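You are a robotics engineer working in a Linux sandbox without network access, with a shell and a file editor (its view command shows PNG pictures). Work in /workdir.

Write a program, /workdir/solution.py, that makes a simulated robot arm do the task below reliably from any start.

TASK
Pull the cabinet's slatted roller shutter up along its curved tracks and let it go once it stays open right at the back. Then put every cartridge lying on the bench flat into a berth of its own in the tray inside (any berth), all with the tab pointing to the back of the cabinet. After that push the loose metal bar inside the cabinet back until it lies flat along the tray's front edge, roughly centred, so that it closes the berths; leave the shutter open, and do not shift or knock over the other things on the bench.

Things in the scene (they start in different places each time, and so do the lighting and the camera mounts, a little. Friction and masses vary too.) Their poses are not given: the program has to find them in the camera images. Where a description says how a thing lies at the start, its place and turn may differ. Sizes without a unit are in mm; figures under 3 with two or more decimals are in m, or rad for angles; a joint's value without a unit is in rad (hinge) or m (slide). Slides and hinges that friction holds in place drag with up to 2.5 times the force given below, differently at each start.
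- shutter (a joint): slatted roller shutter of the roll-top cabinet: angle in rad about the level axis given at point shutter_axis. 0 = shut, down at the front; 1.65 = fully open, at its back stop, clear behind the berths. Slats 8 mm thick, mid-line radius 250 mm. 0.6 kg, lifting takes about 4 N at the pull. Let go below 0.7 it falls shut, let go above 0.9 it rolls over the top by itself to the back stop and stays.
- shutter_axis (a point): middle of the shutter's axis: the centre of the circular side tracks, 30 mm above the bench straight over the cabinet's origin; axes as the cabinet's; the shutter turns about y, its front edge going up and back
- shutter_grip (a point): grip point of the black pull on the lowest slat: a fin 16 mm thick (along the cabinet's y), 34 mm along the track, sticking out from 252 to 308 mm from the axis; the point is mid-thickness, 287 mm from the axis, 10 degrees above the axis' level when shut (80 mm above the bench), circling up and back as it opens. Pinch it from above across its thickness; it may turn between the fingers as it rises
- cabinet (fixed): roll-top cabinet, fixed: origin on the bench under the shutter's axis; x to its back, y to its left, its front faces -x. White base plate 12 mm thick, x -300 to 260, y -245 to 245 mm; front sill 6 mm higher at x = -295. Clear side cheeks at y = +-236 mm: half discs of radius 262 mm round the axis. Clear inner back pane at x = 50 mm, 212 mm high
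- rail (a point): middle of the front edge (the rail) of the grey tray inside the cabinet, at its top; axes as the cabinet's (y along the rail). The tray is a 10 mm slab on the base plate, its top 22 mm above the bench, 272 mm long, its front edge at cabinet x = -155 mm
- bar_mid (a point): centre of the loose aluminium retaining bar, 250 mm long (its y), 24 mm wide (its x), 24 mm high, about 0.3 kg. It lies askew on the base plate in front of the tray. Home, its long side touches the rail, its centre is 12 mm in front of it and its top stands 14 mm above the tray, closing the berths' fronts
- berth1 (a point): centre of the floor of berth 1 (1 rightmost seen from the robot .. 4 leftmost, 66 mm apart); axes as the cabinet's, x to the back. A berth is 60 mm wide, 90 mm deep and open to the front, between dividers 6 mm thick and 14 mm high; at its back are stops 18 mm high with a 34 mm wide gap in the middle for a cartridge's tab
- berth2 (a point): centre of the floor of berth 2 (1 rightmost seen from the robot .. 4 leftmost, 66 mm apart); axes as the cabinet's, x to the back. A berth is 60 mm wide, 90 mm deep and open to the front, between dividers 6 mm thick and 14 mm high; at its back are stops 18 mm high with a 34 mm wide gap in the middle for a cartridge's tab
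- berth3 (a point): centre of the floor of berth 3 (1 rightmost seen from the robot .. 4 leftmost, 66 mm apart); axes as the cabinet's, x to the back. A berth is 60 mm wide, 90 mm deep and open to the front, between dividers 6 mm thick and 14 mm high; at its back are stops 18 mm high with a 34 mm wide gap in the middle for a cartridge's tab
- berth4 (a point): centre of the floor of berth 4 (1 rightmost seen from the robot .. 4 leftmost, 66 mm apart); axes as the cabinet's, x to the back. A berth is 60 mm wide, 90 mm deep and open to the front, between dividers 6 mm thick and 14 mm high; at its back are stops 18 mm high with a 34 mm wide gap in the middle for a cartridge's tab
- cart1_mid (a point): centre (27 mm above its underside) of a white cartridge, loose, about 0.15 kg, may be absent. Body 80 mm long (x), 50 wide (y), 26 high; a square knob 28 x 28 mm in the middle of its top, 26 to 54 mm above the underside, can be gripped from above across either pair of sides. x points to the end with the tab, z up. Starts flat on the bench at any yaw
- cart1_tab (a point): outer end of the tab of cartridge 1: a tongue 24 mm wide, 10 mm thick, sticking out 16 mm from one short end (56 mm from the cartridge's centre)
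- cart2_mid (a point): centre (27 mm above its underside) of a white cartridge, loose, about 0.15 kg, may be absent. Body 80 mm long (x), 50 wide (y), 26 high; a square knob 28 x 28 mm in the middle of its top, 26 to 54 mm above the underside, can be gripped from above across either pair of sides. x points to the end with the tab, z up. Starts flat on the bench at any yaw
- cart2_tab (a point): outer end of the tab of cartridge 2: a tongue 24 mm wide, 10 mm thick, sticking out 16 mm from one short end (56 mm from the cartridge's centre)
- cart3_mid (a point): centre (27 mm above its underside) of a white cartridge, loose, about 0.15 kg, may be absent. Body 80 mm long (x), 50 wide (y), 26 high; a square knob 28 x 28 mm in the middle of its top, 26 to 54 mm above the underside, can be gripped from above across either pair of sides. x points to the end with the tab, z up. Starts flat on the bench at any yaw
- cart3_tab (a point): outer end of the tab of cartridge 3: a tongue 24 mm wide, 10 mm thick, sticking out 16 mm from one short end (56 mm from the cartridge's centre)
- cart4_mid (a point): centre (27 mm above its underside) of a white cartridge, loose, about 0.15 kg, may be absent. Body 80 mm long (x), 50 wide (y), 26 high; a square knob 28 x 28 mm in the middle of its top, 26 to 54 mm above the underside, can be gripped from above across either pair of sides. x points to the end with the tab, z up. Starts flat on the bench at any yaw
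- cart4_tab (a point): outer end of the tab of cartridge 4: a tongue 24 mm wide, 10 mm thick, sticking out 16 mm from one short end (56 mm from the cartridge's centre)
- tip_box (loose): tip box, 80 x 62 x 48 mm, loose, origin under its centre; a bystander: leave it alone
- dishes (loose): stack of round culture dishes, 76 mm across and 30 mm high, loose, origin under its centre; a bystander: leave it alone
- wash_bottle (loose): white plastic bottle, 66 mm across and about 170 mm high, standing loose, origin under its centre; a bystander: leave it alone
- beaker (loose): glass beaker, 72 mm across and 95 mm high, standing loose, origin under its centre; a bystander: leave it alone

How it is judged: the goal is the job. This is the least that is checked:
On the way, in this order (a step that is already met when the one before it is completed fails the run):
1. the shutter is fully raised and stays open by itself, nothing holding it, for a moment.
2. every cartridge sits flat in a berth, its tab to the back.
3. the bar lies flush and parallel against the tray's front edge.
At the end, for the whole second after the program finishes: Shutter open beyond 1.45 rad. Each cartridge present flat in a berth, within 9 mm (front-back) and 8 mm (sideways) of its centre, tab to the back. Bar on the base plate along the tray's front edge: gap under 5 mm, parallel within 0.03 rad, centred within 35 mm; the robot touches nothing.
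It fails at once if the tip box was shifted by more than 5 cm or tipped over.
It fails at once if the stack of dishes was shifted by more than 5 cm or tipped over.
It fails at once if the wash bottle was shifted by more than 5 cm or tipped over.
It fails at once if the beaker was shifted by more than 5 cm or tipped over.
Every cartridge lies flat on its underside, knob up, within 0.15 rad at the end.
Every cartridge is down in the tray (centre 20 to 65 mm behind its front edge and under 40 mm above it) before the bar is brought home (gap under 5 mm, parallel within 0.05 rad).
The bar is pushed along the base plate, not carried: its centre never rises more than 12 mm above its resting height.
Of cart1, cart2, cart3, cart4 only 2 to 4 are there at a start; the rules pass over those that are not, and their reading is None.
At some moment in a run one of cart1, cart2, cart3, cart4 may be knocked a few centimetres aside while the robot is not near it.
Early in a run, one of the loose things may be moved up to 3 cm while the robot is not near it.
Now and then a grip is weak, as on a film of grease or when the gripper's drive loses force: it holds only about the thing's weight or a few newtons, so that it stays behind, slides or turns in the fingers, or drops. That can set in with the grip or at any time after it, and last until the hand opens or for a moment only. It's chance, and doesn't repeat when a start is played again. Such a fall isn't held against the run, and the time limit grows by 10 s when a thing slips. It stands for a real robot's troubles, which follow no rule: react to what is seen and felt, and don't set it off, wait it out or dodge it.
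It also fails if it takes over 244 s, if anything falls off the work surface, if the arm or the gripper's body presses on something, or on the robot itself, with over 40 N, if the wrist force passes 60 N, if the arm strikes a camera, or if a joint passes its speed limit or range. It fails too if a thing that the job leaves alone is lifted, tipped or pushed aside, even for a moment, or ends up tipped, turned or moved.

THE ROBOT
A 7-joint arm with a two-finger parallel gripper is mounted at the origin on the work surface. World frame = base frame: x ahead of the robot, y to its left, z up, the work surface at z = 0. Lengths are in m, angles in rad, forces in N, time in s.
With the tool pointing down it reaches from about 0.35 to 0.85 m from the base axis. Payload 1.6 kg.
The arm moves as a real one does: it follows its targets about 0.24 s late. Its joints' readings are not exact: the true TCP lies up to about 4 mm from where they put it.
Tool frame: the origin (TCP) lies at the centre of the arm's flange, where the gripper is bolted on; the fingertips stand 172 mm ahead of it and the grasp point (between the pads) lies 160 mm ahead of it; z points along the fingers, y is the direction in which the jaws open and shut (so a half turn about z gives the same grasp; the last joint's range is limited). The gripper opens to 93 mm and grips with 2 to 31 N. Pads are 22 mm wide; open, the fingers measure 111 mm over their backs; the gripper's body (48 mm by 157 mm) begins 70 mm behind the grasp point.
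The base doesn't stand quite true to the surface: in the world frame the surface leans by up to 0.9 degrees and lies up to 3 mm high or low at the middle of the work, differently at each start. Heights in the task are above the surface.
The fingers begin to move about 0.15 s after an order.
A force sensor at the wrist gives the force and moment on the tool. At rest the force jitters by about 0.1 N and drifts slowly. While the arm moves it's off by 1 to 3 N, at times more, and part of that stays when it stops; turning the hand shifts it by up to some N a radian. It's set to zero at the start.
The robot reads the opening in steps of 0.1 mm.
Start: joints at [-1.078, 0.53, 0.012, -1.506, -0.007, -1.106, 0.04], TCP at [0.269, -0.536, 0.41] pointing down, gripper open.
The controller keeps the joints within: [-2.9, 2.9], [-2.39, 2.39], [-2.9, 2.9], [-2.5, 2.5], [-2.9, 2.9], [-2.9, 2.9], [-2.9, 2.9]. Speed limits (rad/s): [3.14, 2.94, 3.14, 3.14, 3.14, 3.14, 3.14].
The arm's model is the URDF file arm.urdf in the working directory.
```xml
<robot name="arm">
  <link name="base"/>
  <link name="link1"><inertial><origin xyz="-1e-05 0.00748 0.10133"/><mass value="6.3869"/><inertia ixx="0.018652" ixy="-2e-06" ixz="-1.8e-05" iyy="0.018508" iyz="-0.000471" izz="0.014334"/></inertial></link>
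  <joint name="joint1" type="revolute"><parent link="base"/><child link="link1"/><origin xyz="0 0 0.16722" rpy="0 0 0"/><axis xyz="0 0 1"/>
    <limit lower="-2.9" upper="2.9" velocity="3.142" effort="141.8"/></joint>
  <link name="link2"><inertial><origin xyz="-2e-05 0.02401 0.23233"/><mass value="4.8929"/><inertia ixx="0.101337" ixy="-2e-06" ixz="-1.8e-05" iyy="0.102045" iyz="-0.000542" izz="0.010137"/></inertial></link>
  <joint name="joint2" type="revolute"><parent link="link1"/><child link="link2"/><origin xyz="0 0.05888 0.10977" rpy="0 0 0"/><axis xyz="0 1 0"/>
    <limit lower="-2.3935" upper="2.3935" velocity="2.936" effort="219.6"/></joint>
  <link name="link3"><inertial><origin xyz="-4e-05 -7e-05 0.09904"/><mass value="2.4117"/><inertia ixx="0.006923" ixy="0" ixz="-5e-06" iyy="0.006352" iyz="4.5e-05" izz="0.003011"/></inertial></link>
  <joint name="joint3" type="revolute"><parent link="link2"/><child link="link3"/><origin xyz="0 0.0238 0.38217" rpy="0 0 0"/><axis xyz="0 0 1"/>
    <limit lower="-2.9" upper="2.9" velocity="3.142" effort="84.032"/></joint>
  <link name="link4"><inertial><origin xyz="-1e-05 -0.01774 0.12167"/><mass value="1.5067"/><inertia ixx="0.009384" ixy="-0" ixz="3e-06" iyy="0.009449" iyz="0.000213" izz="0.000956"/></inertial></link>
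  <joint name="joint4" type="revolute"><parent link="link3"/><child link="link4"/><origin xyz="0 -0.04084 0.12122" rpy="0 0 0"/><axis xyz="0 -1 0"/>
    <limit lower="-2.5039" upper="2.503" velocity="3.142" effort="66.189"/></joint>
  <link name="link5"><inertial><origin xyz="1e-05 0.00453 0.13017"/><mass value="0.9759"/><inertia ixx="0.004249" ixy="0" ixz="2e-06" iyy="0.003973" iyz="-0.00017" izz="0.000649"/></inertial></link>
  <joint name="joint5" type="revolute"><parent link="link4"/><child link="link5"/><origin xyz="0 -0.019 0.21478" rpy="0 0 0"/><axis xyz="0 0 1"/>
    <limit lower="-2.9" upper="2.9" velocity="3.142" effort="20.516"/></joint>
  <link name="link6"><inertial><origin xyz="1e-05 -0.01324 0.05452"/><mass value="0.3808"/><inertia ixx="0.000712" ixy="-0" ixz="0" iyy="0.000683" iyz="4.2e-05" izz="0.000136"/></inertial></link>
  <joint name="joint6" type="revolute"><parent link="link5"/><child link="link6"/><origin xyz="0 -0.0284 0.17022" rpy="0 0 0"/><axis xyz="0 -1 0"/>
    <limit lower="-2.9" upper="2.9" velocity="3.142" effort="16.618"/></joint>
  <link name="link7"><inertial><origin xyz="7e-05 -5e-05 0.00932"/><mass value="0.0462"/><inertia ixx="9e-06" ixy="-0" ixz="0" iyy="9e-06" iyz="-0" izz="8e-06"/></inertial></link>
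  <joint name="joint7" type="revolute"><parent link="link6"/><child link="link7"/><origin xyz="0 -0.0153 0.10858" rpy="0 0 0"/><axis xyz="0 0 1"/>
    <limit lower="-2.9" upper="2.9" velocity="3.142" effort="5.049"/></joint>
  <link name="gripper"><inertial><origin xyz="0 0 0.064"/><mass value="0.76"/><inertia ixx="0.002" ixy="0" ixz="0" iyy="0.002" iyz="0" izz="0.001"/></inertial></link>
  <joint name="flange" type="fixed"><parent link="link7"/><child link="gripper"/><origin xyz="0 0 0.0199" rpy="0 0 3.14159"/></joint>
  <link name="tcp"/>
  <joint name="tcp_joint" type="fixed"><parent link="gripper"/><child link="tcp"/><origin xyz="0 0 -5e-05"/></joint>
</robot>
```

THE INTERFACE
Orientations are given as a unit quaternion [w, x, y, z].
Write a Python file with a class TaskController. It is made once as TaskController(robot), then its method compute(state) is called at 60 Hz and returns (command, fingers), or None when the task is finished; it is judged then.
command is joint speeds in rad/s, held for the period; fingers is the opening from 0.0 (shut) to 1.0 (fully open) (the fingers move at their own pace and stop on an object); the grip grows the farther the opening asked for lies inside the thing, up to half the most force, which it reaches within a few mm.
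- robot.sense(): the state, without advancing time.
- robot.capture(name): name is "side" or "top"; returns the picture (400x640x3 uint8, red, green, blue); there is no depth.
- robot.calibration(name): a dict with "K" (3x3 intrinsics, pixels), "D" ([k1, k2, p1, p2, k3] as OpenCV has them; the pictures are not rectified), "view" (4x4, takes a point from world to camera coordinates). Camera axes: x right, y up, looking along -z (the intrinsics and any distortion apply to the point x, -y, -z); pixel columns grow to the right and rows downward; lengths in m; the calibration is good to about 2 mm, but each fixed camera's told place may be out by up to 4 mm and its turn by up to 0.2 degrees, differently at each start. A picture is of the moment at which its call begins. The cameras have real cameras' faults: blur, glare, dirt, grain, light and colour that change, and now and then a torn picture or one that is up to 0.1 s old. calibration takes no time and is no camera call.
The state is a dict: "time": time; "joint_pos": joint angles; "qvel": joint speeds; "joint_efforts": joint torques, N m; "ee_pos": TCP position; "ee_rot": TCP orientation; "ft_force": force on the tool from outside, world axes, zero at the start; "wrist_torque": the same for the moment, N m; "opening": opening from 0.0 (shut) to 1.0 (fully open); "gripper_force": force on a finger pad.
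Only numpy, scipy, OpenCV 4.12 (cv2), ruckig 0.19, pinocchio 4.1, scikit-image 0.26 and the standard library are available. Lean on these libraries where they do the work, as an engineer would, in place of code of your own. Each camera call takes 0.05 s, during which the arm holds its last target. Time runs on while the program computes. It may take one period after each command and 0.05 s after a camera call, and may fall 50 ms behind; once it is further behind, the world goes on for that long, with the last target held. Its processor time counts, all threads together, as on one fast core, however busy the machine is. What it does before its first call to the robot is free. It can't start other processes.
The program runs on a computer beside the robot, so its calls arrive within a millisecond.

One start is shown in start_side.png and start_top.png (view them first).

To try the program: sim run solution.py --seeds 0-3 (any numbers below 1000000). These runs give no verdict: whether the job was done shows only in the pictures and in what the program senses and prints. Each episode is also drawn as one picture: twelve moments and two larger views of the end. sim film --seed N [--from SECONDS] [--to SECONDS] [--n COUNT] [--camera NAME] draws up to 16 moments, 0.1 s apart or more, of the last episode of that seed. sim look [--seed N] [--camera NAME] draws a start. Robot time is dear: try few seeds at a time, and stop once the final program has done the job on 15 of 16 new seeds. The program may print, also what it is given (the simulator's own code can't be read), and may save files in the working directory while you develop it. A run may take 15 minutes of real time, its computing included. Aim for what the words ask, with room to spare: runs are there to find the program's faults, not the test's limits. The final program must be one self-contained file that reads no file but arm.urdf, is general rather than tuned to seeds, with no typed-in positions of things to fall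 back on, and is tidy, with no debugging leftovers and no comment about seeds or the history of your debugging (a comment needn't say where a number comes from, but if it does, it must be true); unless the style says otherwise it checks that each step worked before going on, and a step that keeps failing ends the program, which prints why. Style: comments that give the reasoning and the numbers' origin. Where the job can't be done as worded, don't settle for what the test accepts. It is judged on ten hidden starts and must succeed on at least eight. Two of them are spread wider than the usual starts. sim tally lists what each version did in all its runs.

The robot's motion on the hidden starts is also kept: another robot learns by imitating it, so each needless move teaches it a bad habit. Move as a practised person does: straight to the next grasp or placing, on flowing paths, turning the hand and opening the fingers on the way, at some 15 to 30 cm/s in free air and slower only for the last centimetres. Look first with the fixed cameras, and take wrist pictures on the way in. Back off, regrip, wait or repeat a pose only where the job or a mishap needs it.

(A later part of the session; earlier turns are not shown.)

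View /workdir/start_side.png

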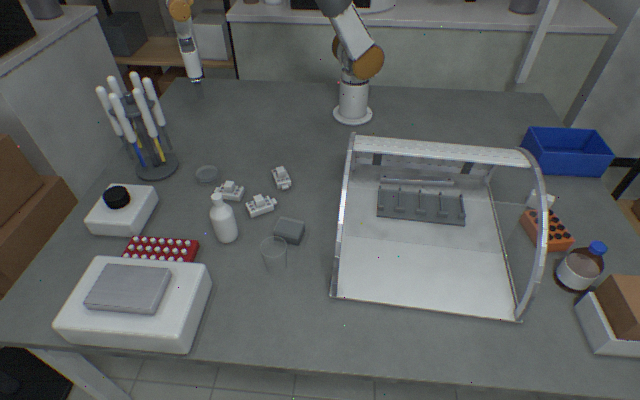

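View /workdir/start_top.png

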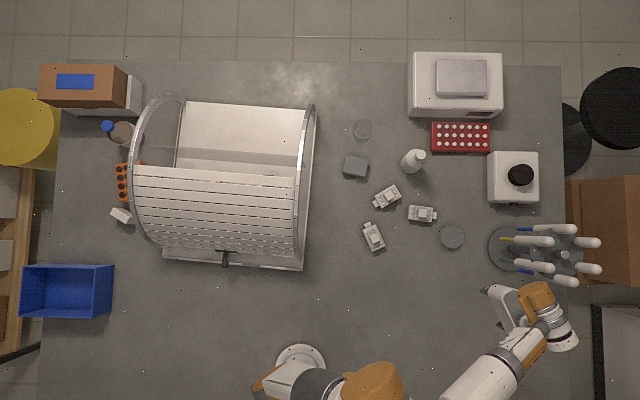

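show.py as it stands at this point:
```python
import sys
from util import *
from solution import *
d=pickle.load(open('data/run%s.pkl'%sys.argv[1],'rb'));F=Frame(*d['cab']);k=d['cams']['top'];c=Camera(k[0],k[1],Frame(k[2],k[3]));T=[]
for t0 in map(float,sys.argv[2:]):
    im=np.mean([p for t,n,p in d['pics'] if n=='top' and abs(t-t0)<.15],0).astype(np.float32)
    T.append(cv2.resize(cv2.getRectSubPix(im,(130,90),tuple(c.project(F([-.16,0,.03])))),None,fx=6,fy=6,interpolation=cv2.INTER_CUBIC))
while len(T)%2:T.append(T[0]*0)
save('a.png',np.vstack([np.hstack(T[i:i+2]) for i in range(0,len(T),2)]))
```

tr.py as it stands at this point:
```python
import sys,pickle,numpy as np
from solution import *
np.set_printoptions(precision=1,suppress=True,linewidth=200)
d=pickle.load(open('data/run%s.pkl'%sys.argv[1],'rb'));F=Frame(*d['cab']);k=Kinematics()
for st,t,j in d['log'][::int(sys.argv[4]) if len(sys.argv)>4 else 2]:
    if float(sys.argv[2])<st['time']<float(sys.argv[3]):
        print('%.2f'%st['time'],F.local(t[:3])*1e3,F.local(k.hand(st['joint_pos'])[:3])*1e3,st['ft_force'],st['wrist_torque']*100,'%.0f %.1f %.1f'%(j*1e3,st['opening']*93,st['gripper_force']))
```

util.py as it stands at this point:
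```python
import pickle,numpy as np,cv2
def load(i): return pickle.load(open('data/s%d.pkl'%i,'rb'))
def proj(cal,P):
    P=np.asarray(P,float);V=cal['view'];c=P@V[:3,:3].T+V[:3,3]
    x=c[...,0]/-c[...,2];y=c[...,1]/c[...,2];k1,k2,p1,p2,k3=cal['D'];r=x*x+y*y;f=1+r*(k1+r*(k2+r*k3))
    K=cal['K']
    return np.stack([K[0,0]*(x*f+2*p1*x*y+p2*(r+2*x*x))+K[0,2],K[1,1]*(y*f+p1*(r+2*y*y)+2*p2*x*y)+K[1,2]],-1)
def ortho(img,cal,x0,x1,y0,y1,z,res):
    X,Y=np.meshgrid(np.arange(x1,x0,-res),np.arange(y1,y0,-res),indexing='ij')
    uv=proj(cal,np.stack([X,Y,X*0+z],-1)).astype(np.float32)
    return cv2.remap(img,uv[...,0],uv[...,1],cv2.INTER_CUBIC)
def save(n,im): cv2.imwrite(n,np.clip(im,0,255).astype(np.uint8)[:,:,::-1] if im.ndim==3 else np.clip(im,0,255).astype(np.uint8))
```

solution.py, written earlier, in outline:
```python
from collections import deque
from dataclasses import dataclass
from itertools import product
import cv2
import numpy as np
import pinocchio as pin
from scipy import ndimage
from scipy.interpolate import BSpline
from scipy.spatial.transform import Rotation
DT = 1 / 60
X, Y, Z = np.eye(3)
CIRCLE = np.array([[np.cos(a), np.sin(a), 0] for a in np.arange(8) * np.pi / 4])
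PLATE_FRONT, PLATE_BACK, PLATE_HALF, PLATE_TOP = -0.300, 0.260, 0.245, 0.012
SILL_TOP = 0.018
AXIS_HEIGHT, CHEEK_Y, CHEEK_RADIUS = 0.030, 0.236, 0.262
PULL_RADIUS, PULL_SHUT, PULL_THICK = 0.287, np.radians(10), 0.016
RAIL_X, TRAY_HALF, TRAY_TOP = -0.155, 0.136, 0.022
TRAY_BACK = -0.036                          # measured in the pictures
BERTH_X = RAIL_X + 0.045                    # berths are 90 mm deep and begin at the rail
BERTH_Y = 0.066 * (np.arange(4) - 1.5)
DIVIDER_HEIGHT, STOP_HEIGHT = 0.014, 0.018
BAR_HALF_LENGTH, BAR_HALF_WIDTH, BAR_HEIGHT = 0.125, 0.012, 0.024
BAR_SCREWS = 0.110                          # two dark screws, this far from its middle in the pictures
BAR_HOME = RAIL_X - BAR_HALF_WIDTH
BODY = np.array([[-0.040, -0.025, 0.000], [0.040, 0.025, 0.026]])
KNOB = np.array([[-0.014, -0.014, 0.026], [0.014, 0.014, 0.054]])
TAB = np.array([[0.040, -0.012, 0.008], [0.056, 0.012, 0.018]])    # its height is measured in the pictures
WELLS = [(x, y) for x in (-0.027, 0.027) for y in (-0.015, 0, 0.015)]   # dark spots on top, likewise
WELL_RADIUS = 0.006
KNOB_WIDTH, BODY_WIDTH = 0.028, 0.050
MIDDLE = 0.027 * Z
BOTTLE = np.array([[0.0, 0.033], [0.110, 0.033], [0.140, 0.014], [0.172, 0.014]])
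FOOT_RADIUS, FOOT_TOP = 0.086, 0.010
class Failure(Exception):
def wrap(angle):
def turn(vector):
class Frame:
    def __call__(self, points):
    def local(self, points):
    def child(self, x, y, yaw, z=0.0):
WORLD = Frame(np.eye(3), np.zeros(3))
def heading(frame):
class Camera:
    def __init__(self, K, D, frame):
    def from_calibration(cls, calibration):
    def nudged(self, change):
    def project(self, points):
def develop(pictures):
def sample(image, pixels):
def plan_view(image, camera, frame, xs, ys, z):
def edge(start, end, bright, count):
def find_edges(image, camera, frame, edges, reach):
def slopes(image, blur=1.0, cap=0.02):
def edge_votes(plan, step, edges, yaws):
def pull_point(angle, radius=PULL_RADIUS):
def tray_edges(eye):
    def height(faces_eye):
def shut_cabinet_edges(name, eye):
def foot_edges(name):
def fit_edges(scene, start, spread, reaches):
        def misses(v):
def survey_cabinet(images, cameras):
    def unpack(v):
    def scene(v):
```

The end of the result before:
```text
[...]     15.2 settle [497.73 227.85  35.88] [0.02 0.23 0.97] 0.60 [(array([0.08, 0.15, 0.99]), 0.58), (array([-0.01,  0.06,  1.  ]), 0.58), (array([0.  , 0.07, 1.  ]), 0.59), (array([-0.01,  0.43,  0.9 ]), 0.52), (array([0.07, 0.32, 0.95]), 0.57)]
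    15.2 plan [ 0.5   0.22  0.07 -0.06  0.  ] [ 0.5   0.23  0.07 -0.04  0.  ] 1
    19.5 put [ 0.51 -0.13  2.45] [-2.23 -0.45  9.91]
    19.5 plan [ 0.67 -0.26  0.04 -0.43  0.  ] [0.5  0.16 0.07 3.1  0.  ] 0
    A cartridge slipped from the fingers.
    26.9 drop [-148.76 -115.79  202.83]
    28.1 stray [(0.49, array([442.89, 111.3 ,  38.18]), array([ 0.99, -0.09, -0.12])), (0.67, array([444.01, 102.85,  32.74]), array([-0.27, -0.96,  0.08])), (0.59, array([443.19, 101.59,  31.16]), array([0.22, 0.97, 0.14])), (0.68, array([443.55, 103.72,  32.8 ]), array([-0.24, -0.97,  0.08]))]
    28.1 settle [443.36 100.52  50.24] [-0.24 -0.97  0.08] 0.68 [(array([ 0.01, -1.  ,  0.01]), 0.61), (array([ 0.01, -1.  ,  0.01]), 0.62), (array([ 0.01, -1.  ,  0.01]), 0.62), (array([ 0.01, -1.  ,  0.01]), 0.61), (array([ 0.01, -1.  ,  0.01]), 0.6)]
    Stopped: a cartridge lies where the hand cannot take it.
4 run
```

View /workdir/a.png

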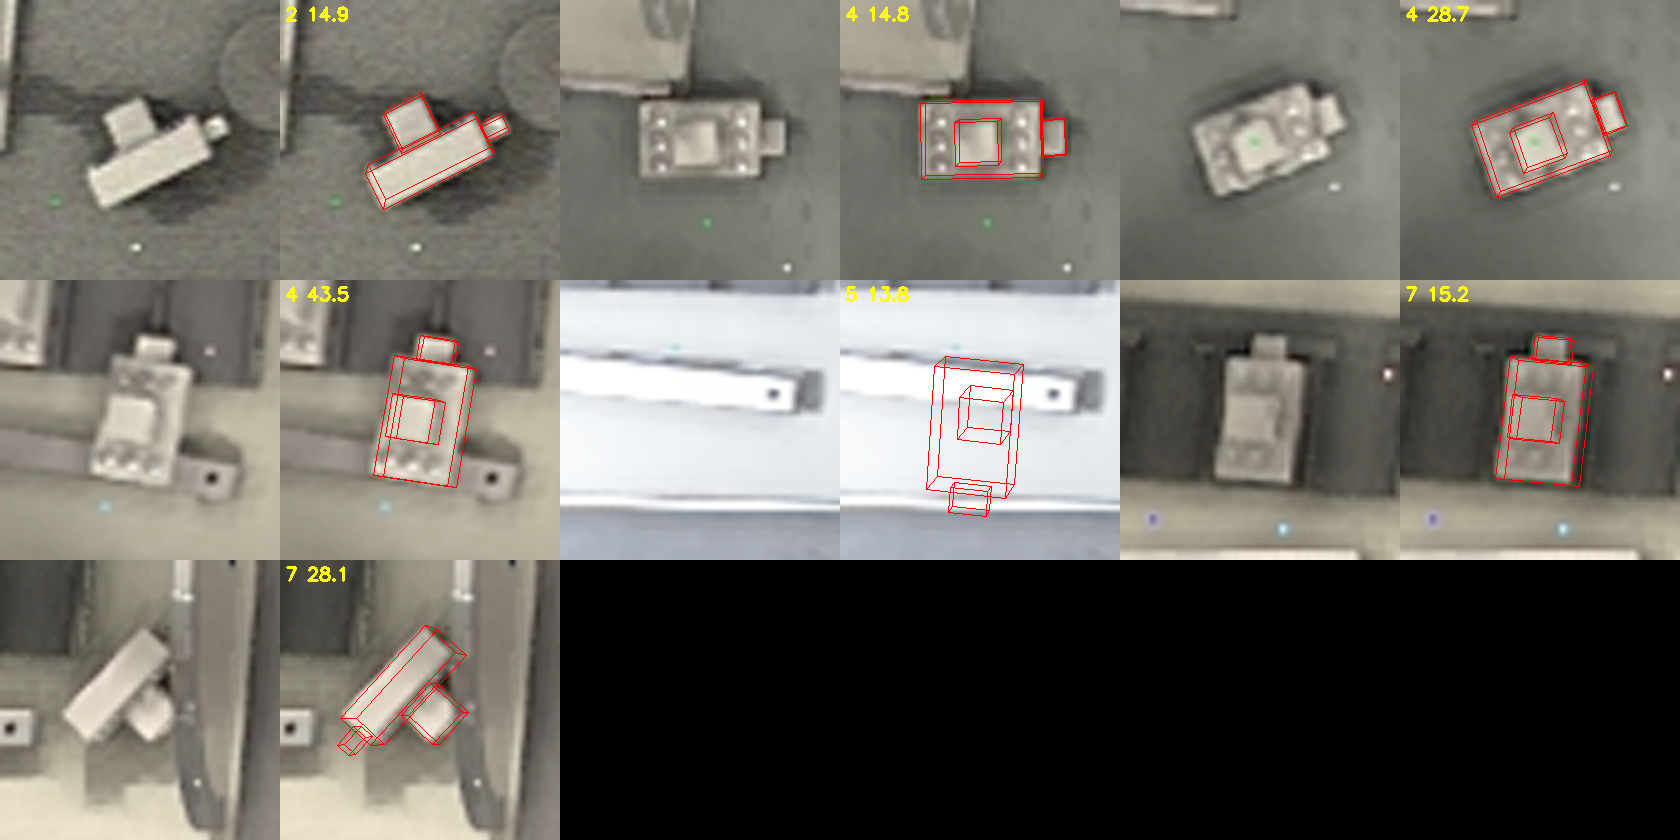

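```bash
cd /workdir; python3 show.py 5 13.8 >/dev/null; cat > pk.py <<'E'
import sys,pickle,numpy as np
for s in sys.argv[1:]:
    d=pickle.load(open('data/run%s.pkl'%s,'rb'));last=-9
    F=[(st['time'],np.linalg.norm(st['ft_force'])) for st,_,_ in d['log']]
    print(s,[(round(t,2),round(f)) for t,f in F if f>22 and f==max(g for u,g in F if abs(u-t)<.5)])
E
python3 pk.py 7; python3 tr.py 7 17 18.4 3
python3 - <<'E'
from util import *
from solution import *
np.set_printoptions(precision=2,suppress=True)
k=Kinematics()
for h in([.31,-.09,.028,-2.65,.42],[.31,-.09,.028,.5,-.42],[.31,-.09,.028,.5,-.77],[.51,-.48,.046,0,1.15],[.51,-.48,.046,-.78,.8],[.5,-.2,.046,1.57,.8],[.5,-.2,.046,-1.57,.8]):
    h=np.array(h);q=k.posture(h);print(h,q,k.hand(q),k.reaches(h))
E
```

View /workdir/a.png

```text
7 [(4.28, 26), (13.66, 87), (19.53, 30)]
17.05 [-113.3  -39.5   90. ] [-114.4  -37.9  100.7] [-0.1  0.4 -0.3] [-0.4 -0.9  0.2] 48 48.0 0.0
17.10 [-113.3  -39.6   88. ] [-114.   -38.1   98.7] [ 0.1  0.3 -0. ] [ 0.4 -0.3 -0. ] 48 48.0 0.0
17.15 [-113.3  -39.6   86. ] [-113.8  -38.3   96.7] [-0.4 -0.4  0.5] [0.3 0.  0.4] 48 48.0 0.0
17.20 [-113.2  -39.6   84. ] [-113.6  -38.4   94.6] [0.2 0.1 0.7] [ 0.6 -0.4 -0.2] 48 48.0 0.0
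17.25 [-113.2  -39.6   82. ] [-113.5  -38.6   92.5] [ 0.1 -0.1  0.5] [ 0.5 -0.7 -0.1] 48 48.0 0.0
17.30 [-113.2  -39.6   80. ] [-113.4  -38.8   90.4] [0.2 0.1 0.8] [ 0.5 -0.4 -0.3] 48 48.0 0.0
17.35 [-113.2  -39.6   78. ] [-113.4  -38.9   88.2] [0.  0.2 0.3] [ 0.8 -0.1  0.3] 48 48.0 0.0
17.40 [-113.2  -39.6   76. ] [-113.3  -39.1   86.1] [-0.5 -0.1  0.3] [ 0.6  0.6 -0.6] 48 48.0 0.0
17.45 [-113.2  -39.6   74. ] [-113.3  -39.2   84. ] [-0.1 -0.3 -0.1] [0.4 0.4 0.2] 48 48.0 0.0
17.50 [-113.1  -39.6   72. ] [-113.2  -39.3   81.9] [-0.4 -0.1 -0.7] [-0.4 -0.  -0.5] 48 48.0 0.0
17.55 [-113.1  -39.7   70. ] [-113.2  -39.4   79.9] [ 0.   0.5 -0. ] [ 0.4 -0.5  0.3] 48 48.0 0.0
17.60 [-113.1  -39.7   68. ] [-113.1  -39.4   77.9] [-0.3 -0.1  0.1] [0.9 0.3 0.5] 48 48.0 0.0
17.65 [-113.1  -39.7   66.9] [-113.1  -39.5   75.9] [ 0.  -0.2 -0.2] [ 0.6 -0.4  0.1] 48 48.0 0.0
17.70 [-113.1  -39.7   66.9] [-113.1  -39.5   73.8] [-0.1 -0.  -0.2] [-0.3  0.8  0.1] 48 48.0 0.0
17.75 [-113.1  -39.7   66.9] [-113.1  -39.6   71.9] [0.1 0.4 0.1] [-0.1 -0.6 -0.1] 0 48.0 0.0
17.80 [-113.1  -39.7   66.9] [-113.2  -39.7   70.2] [-0.1  0.3 -0.1] [ 0.  -0.2  0.4] 0 48.0 0.0
17.85 [-113.1  -39.7   66.9] [-113.3  -39.7   68.8] [-0.4  0.3 -0.8] [ 0.6  0.9 -0. ] 0 48.0 0.0
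17.90 [-113.1  -39.7   66.9] [-113.3  -39.7   68. ] [ 0.   0.4 -0.1] [ 1.2  0.  -0.1] 0 46.9 0.0
17.95 [-113.1  -39.7   66.9] [-113.2  -39.7   67.6] [-0.1  0.4  0.1] [0.6 0.4 0.8] 0 37.9 0.0
18.00 [-113.1  -39.6   68.1] [-113.   -39.4   67.5] [-1.4  3.4  2.8] [64.3 25.1 19.8] 0 28.1 15.5
18.05 [-113.1  -39.6   70.6] [-113.   -39.4   67.5] [-1.5  2.2  3.6] [48.9 24.6 16.5] 0 28.1 15.4
18.10 [-113.2  -39.5   75.5] [-113.   -39.4   67.5] [-1.6  2.2  3.5] [49.7 24.4 16.8] 0 28.1 15.4
18.15 [-113.2  -39.5   82.5] [-113.   -39.4   67.5] [-0.6  3.  -1.2] [57.8  2.1 14.7] 0 28.1 15.4
18.20 [-113.3  -39.4   91.9] [-113.2  -39.5   68. ] [ 0.9  3.6 -2.2] [ 78.7 -14.5  21.8] 0 28.1 15.5
18.25 [-113.4  -39.4  103.4] [-113.7  -39.5   69.8] [ 1.4  4.5 -2.9] [ 99.6 -11.8  26.1] 0 28.1 15.5
18.30 [-113.4  -39.2  114.3] [-114.2  -39.6   73.4] [ 0.1  4.  -3.4] [97.3 -4.  24.1] 0 28.1 15.5
18.35 [-113.3  -38.9  122.9] [-114.5  -39.6   79.1] [-0.5  4.7 -3.2] [95.4 -1.7 15.5] 0 28.1 15.5
[ 0.31 -0.09  0.03 -2.65  0.42] [-0.02  0.7  -0.03 -2.24 -0.34 -0.6   2.86] [ 0.31 -0.09  0.03 -2.59  0.42] False
[ 0.31 -0.09  0.03  0.5  -0.42] [-0.04  0.69 -0.   -2.25 -0.38 -0.6  -0.18] [ 0.31 -0.09  0.03  0.5  -0.42] True
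[ 0.31 -0.09  0.03  0.5  -0.77] [ 0.05  0.86 -0.   -2.05 -0.37 -0.99 -0.12] [ 0.31 -0.09  0.03  0.5  -0.77] True
[ 0.51 -0.48  0.05  0.    1.15] [-1.16  1.03  0.   -1.72  1.79 -1.03 -2.72] [ 0.51 -0.48  0.05  0.    1.15] True
[ 0.51 -0.48  0.05 -0.78  0.8 ] [-0.7   0.84 -0.   -1.98  0.12  0.47 -0.05] [ 0.51 -0.48  0.05 -0.78  0.8 ] True
[ 0.5  -0.2   0.05  1.57  0.8 ] [-0.66  0.98 -0.   -1.47  0.62 -1.32 -2.59] [ 0.5  -0.2   0.05  1.57  0.8 ] True
[ 0.5  -0.2   0.05 -1.57  0.8 ] [-0.02  0.84  0.   -2.08 -1.38 -0.82  2.84] [ 0.5  -0.2   0.05 -1.57  0.8 ] True
```

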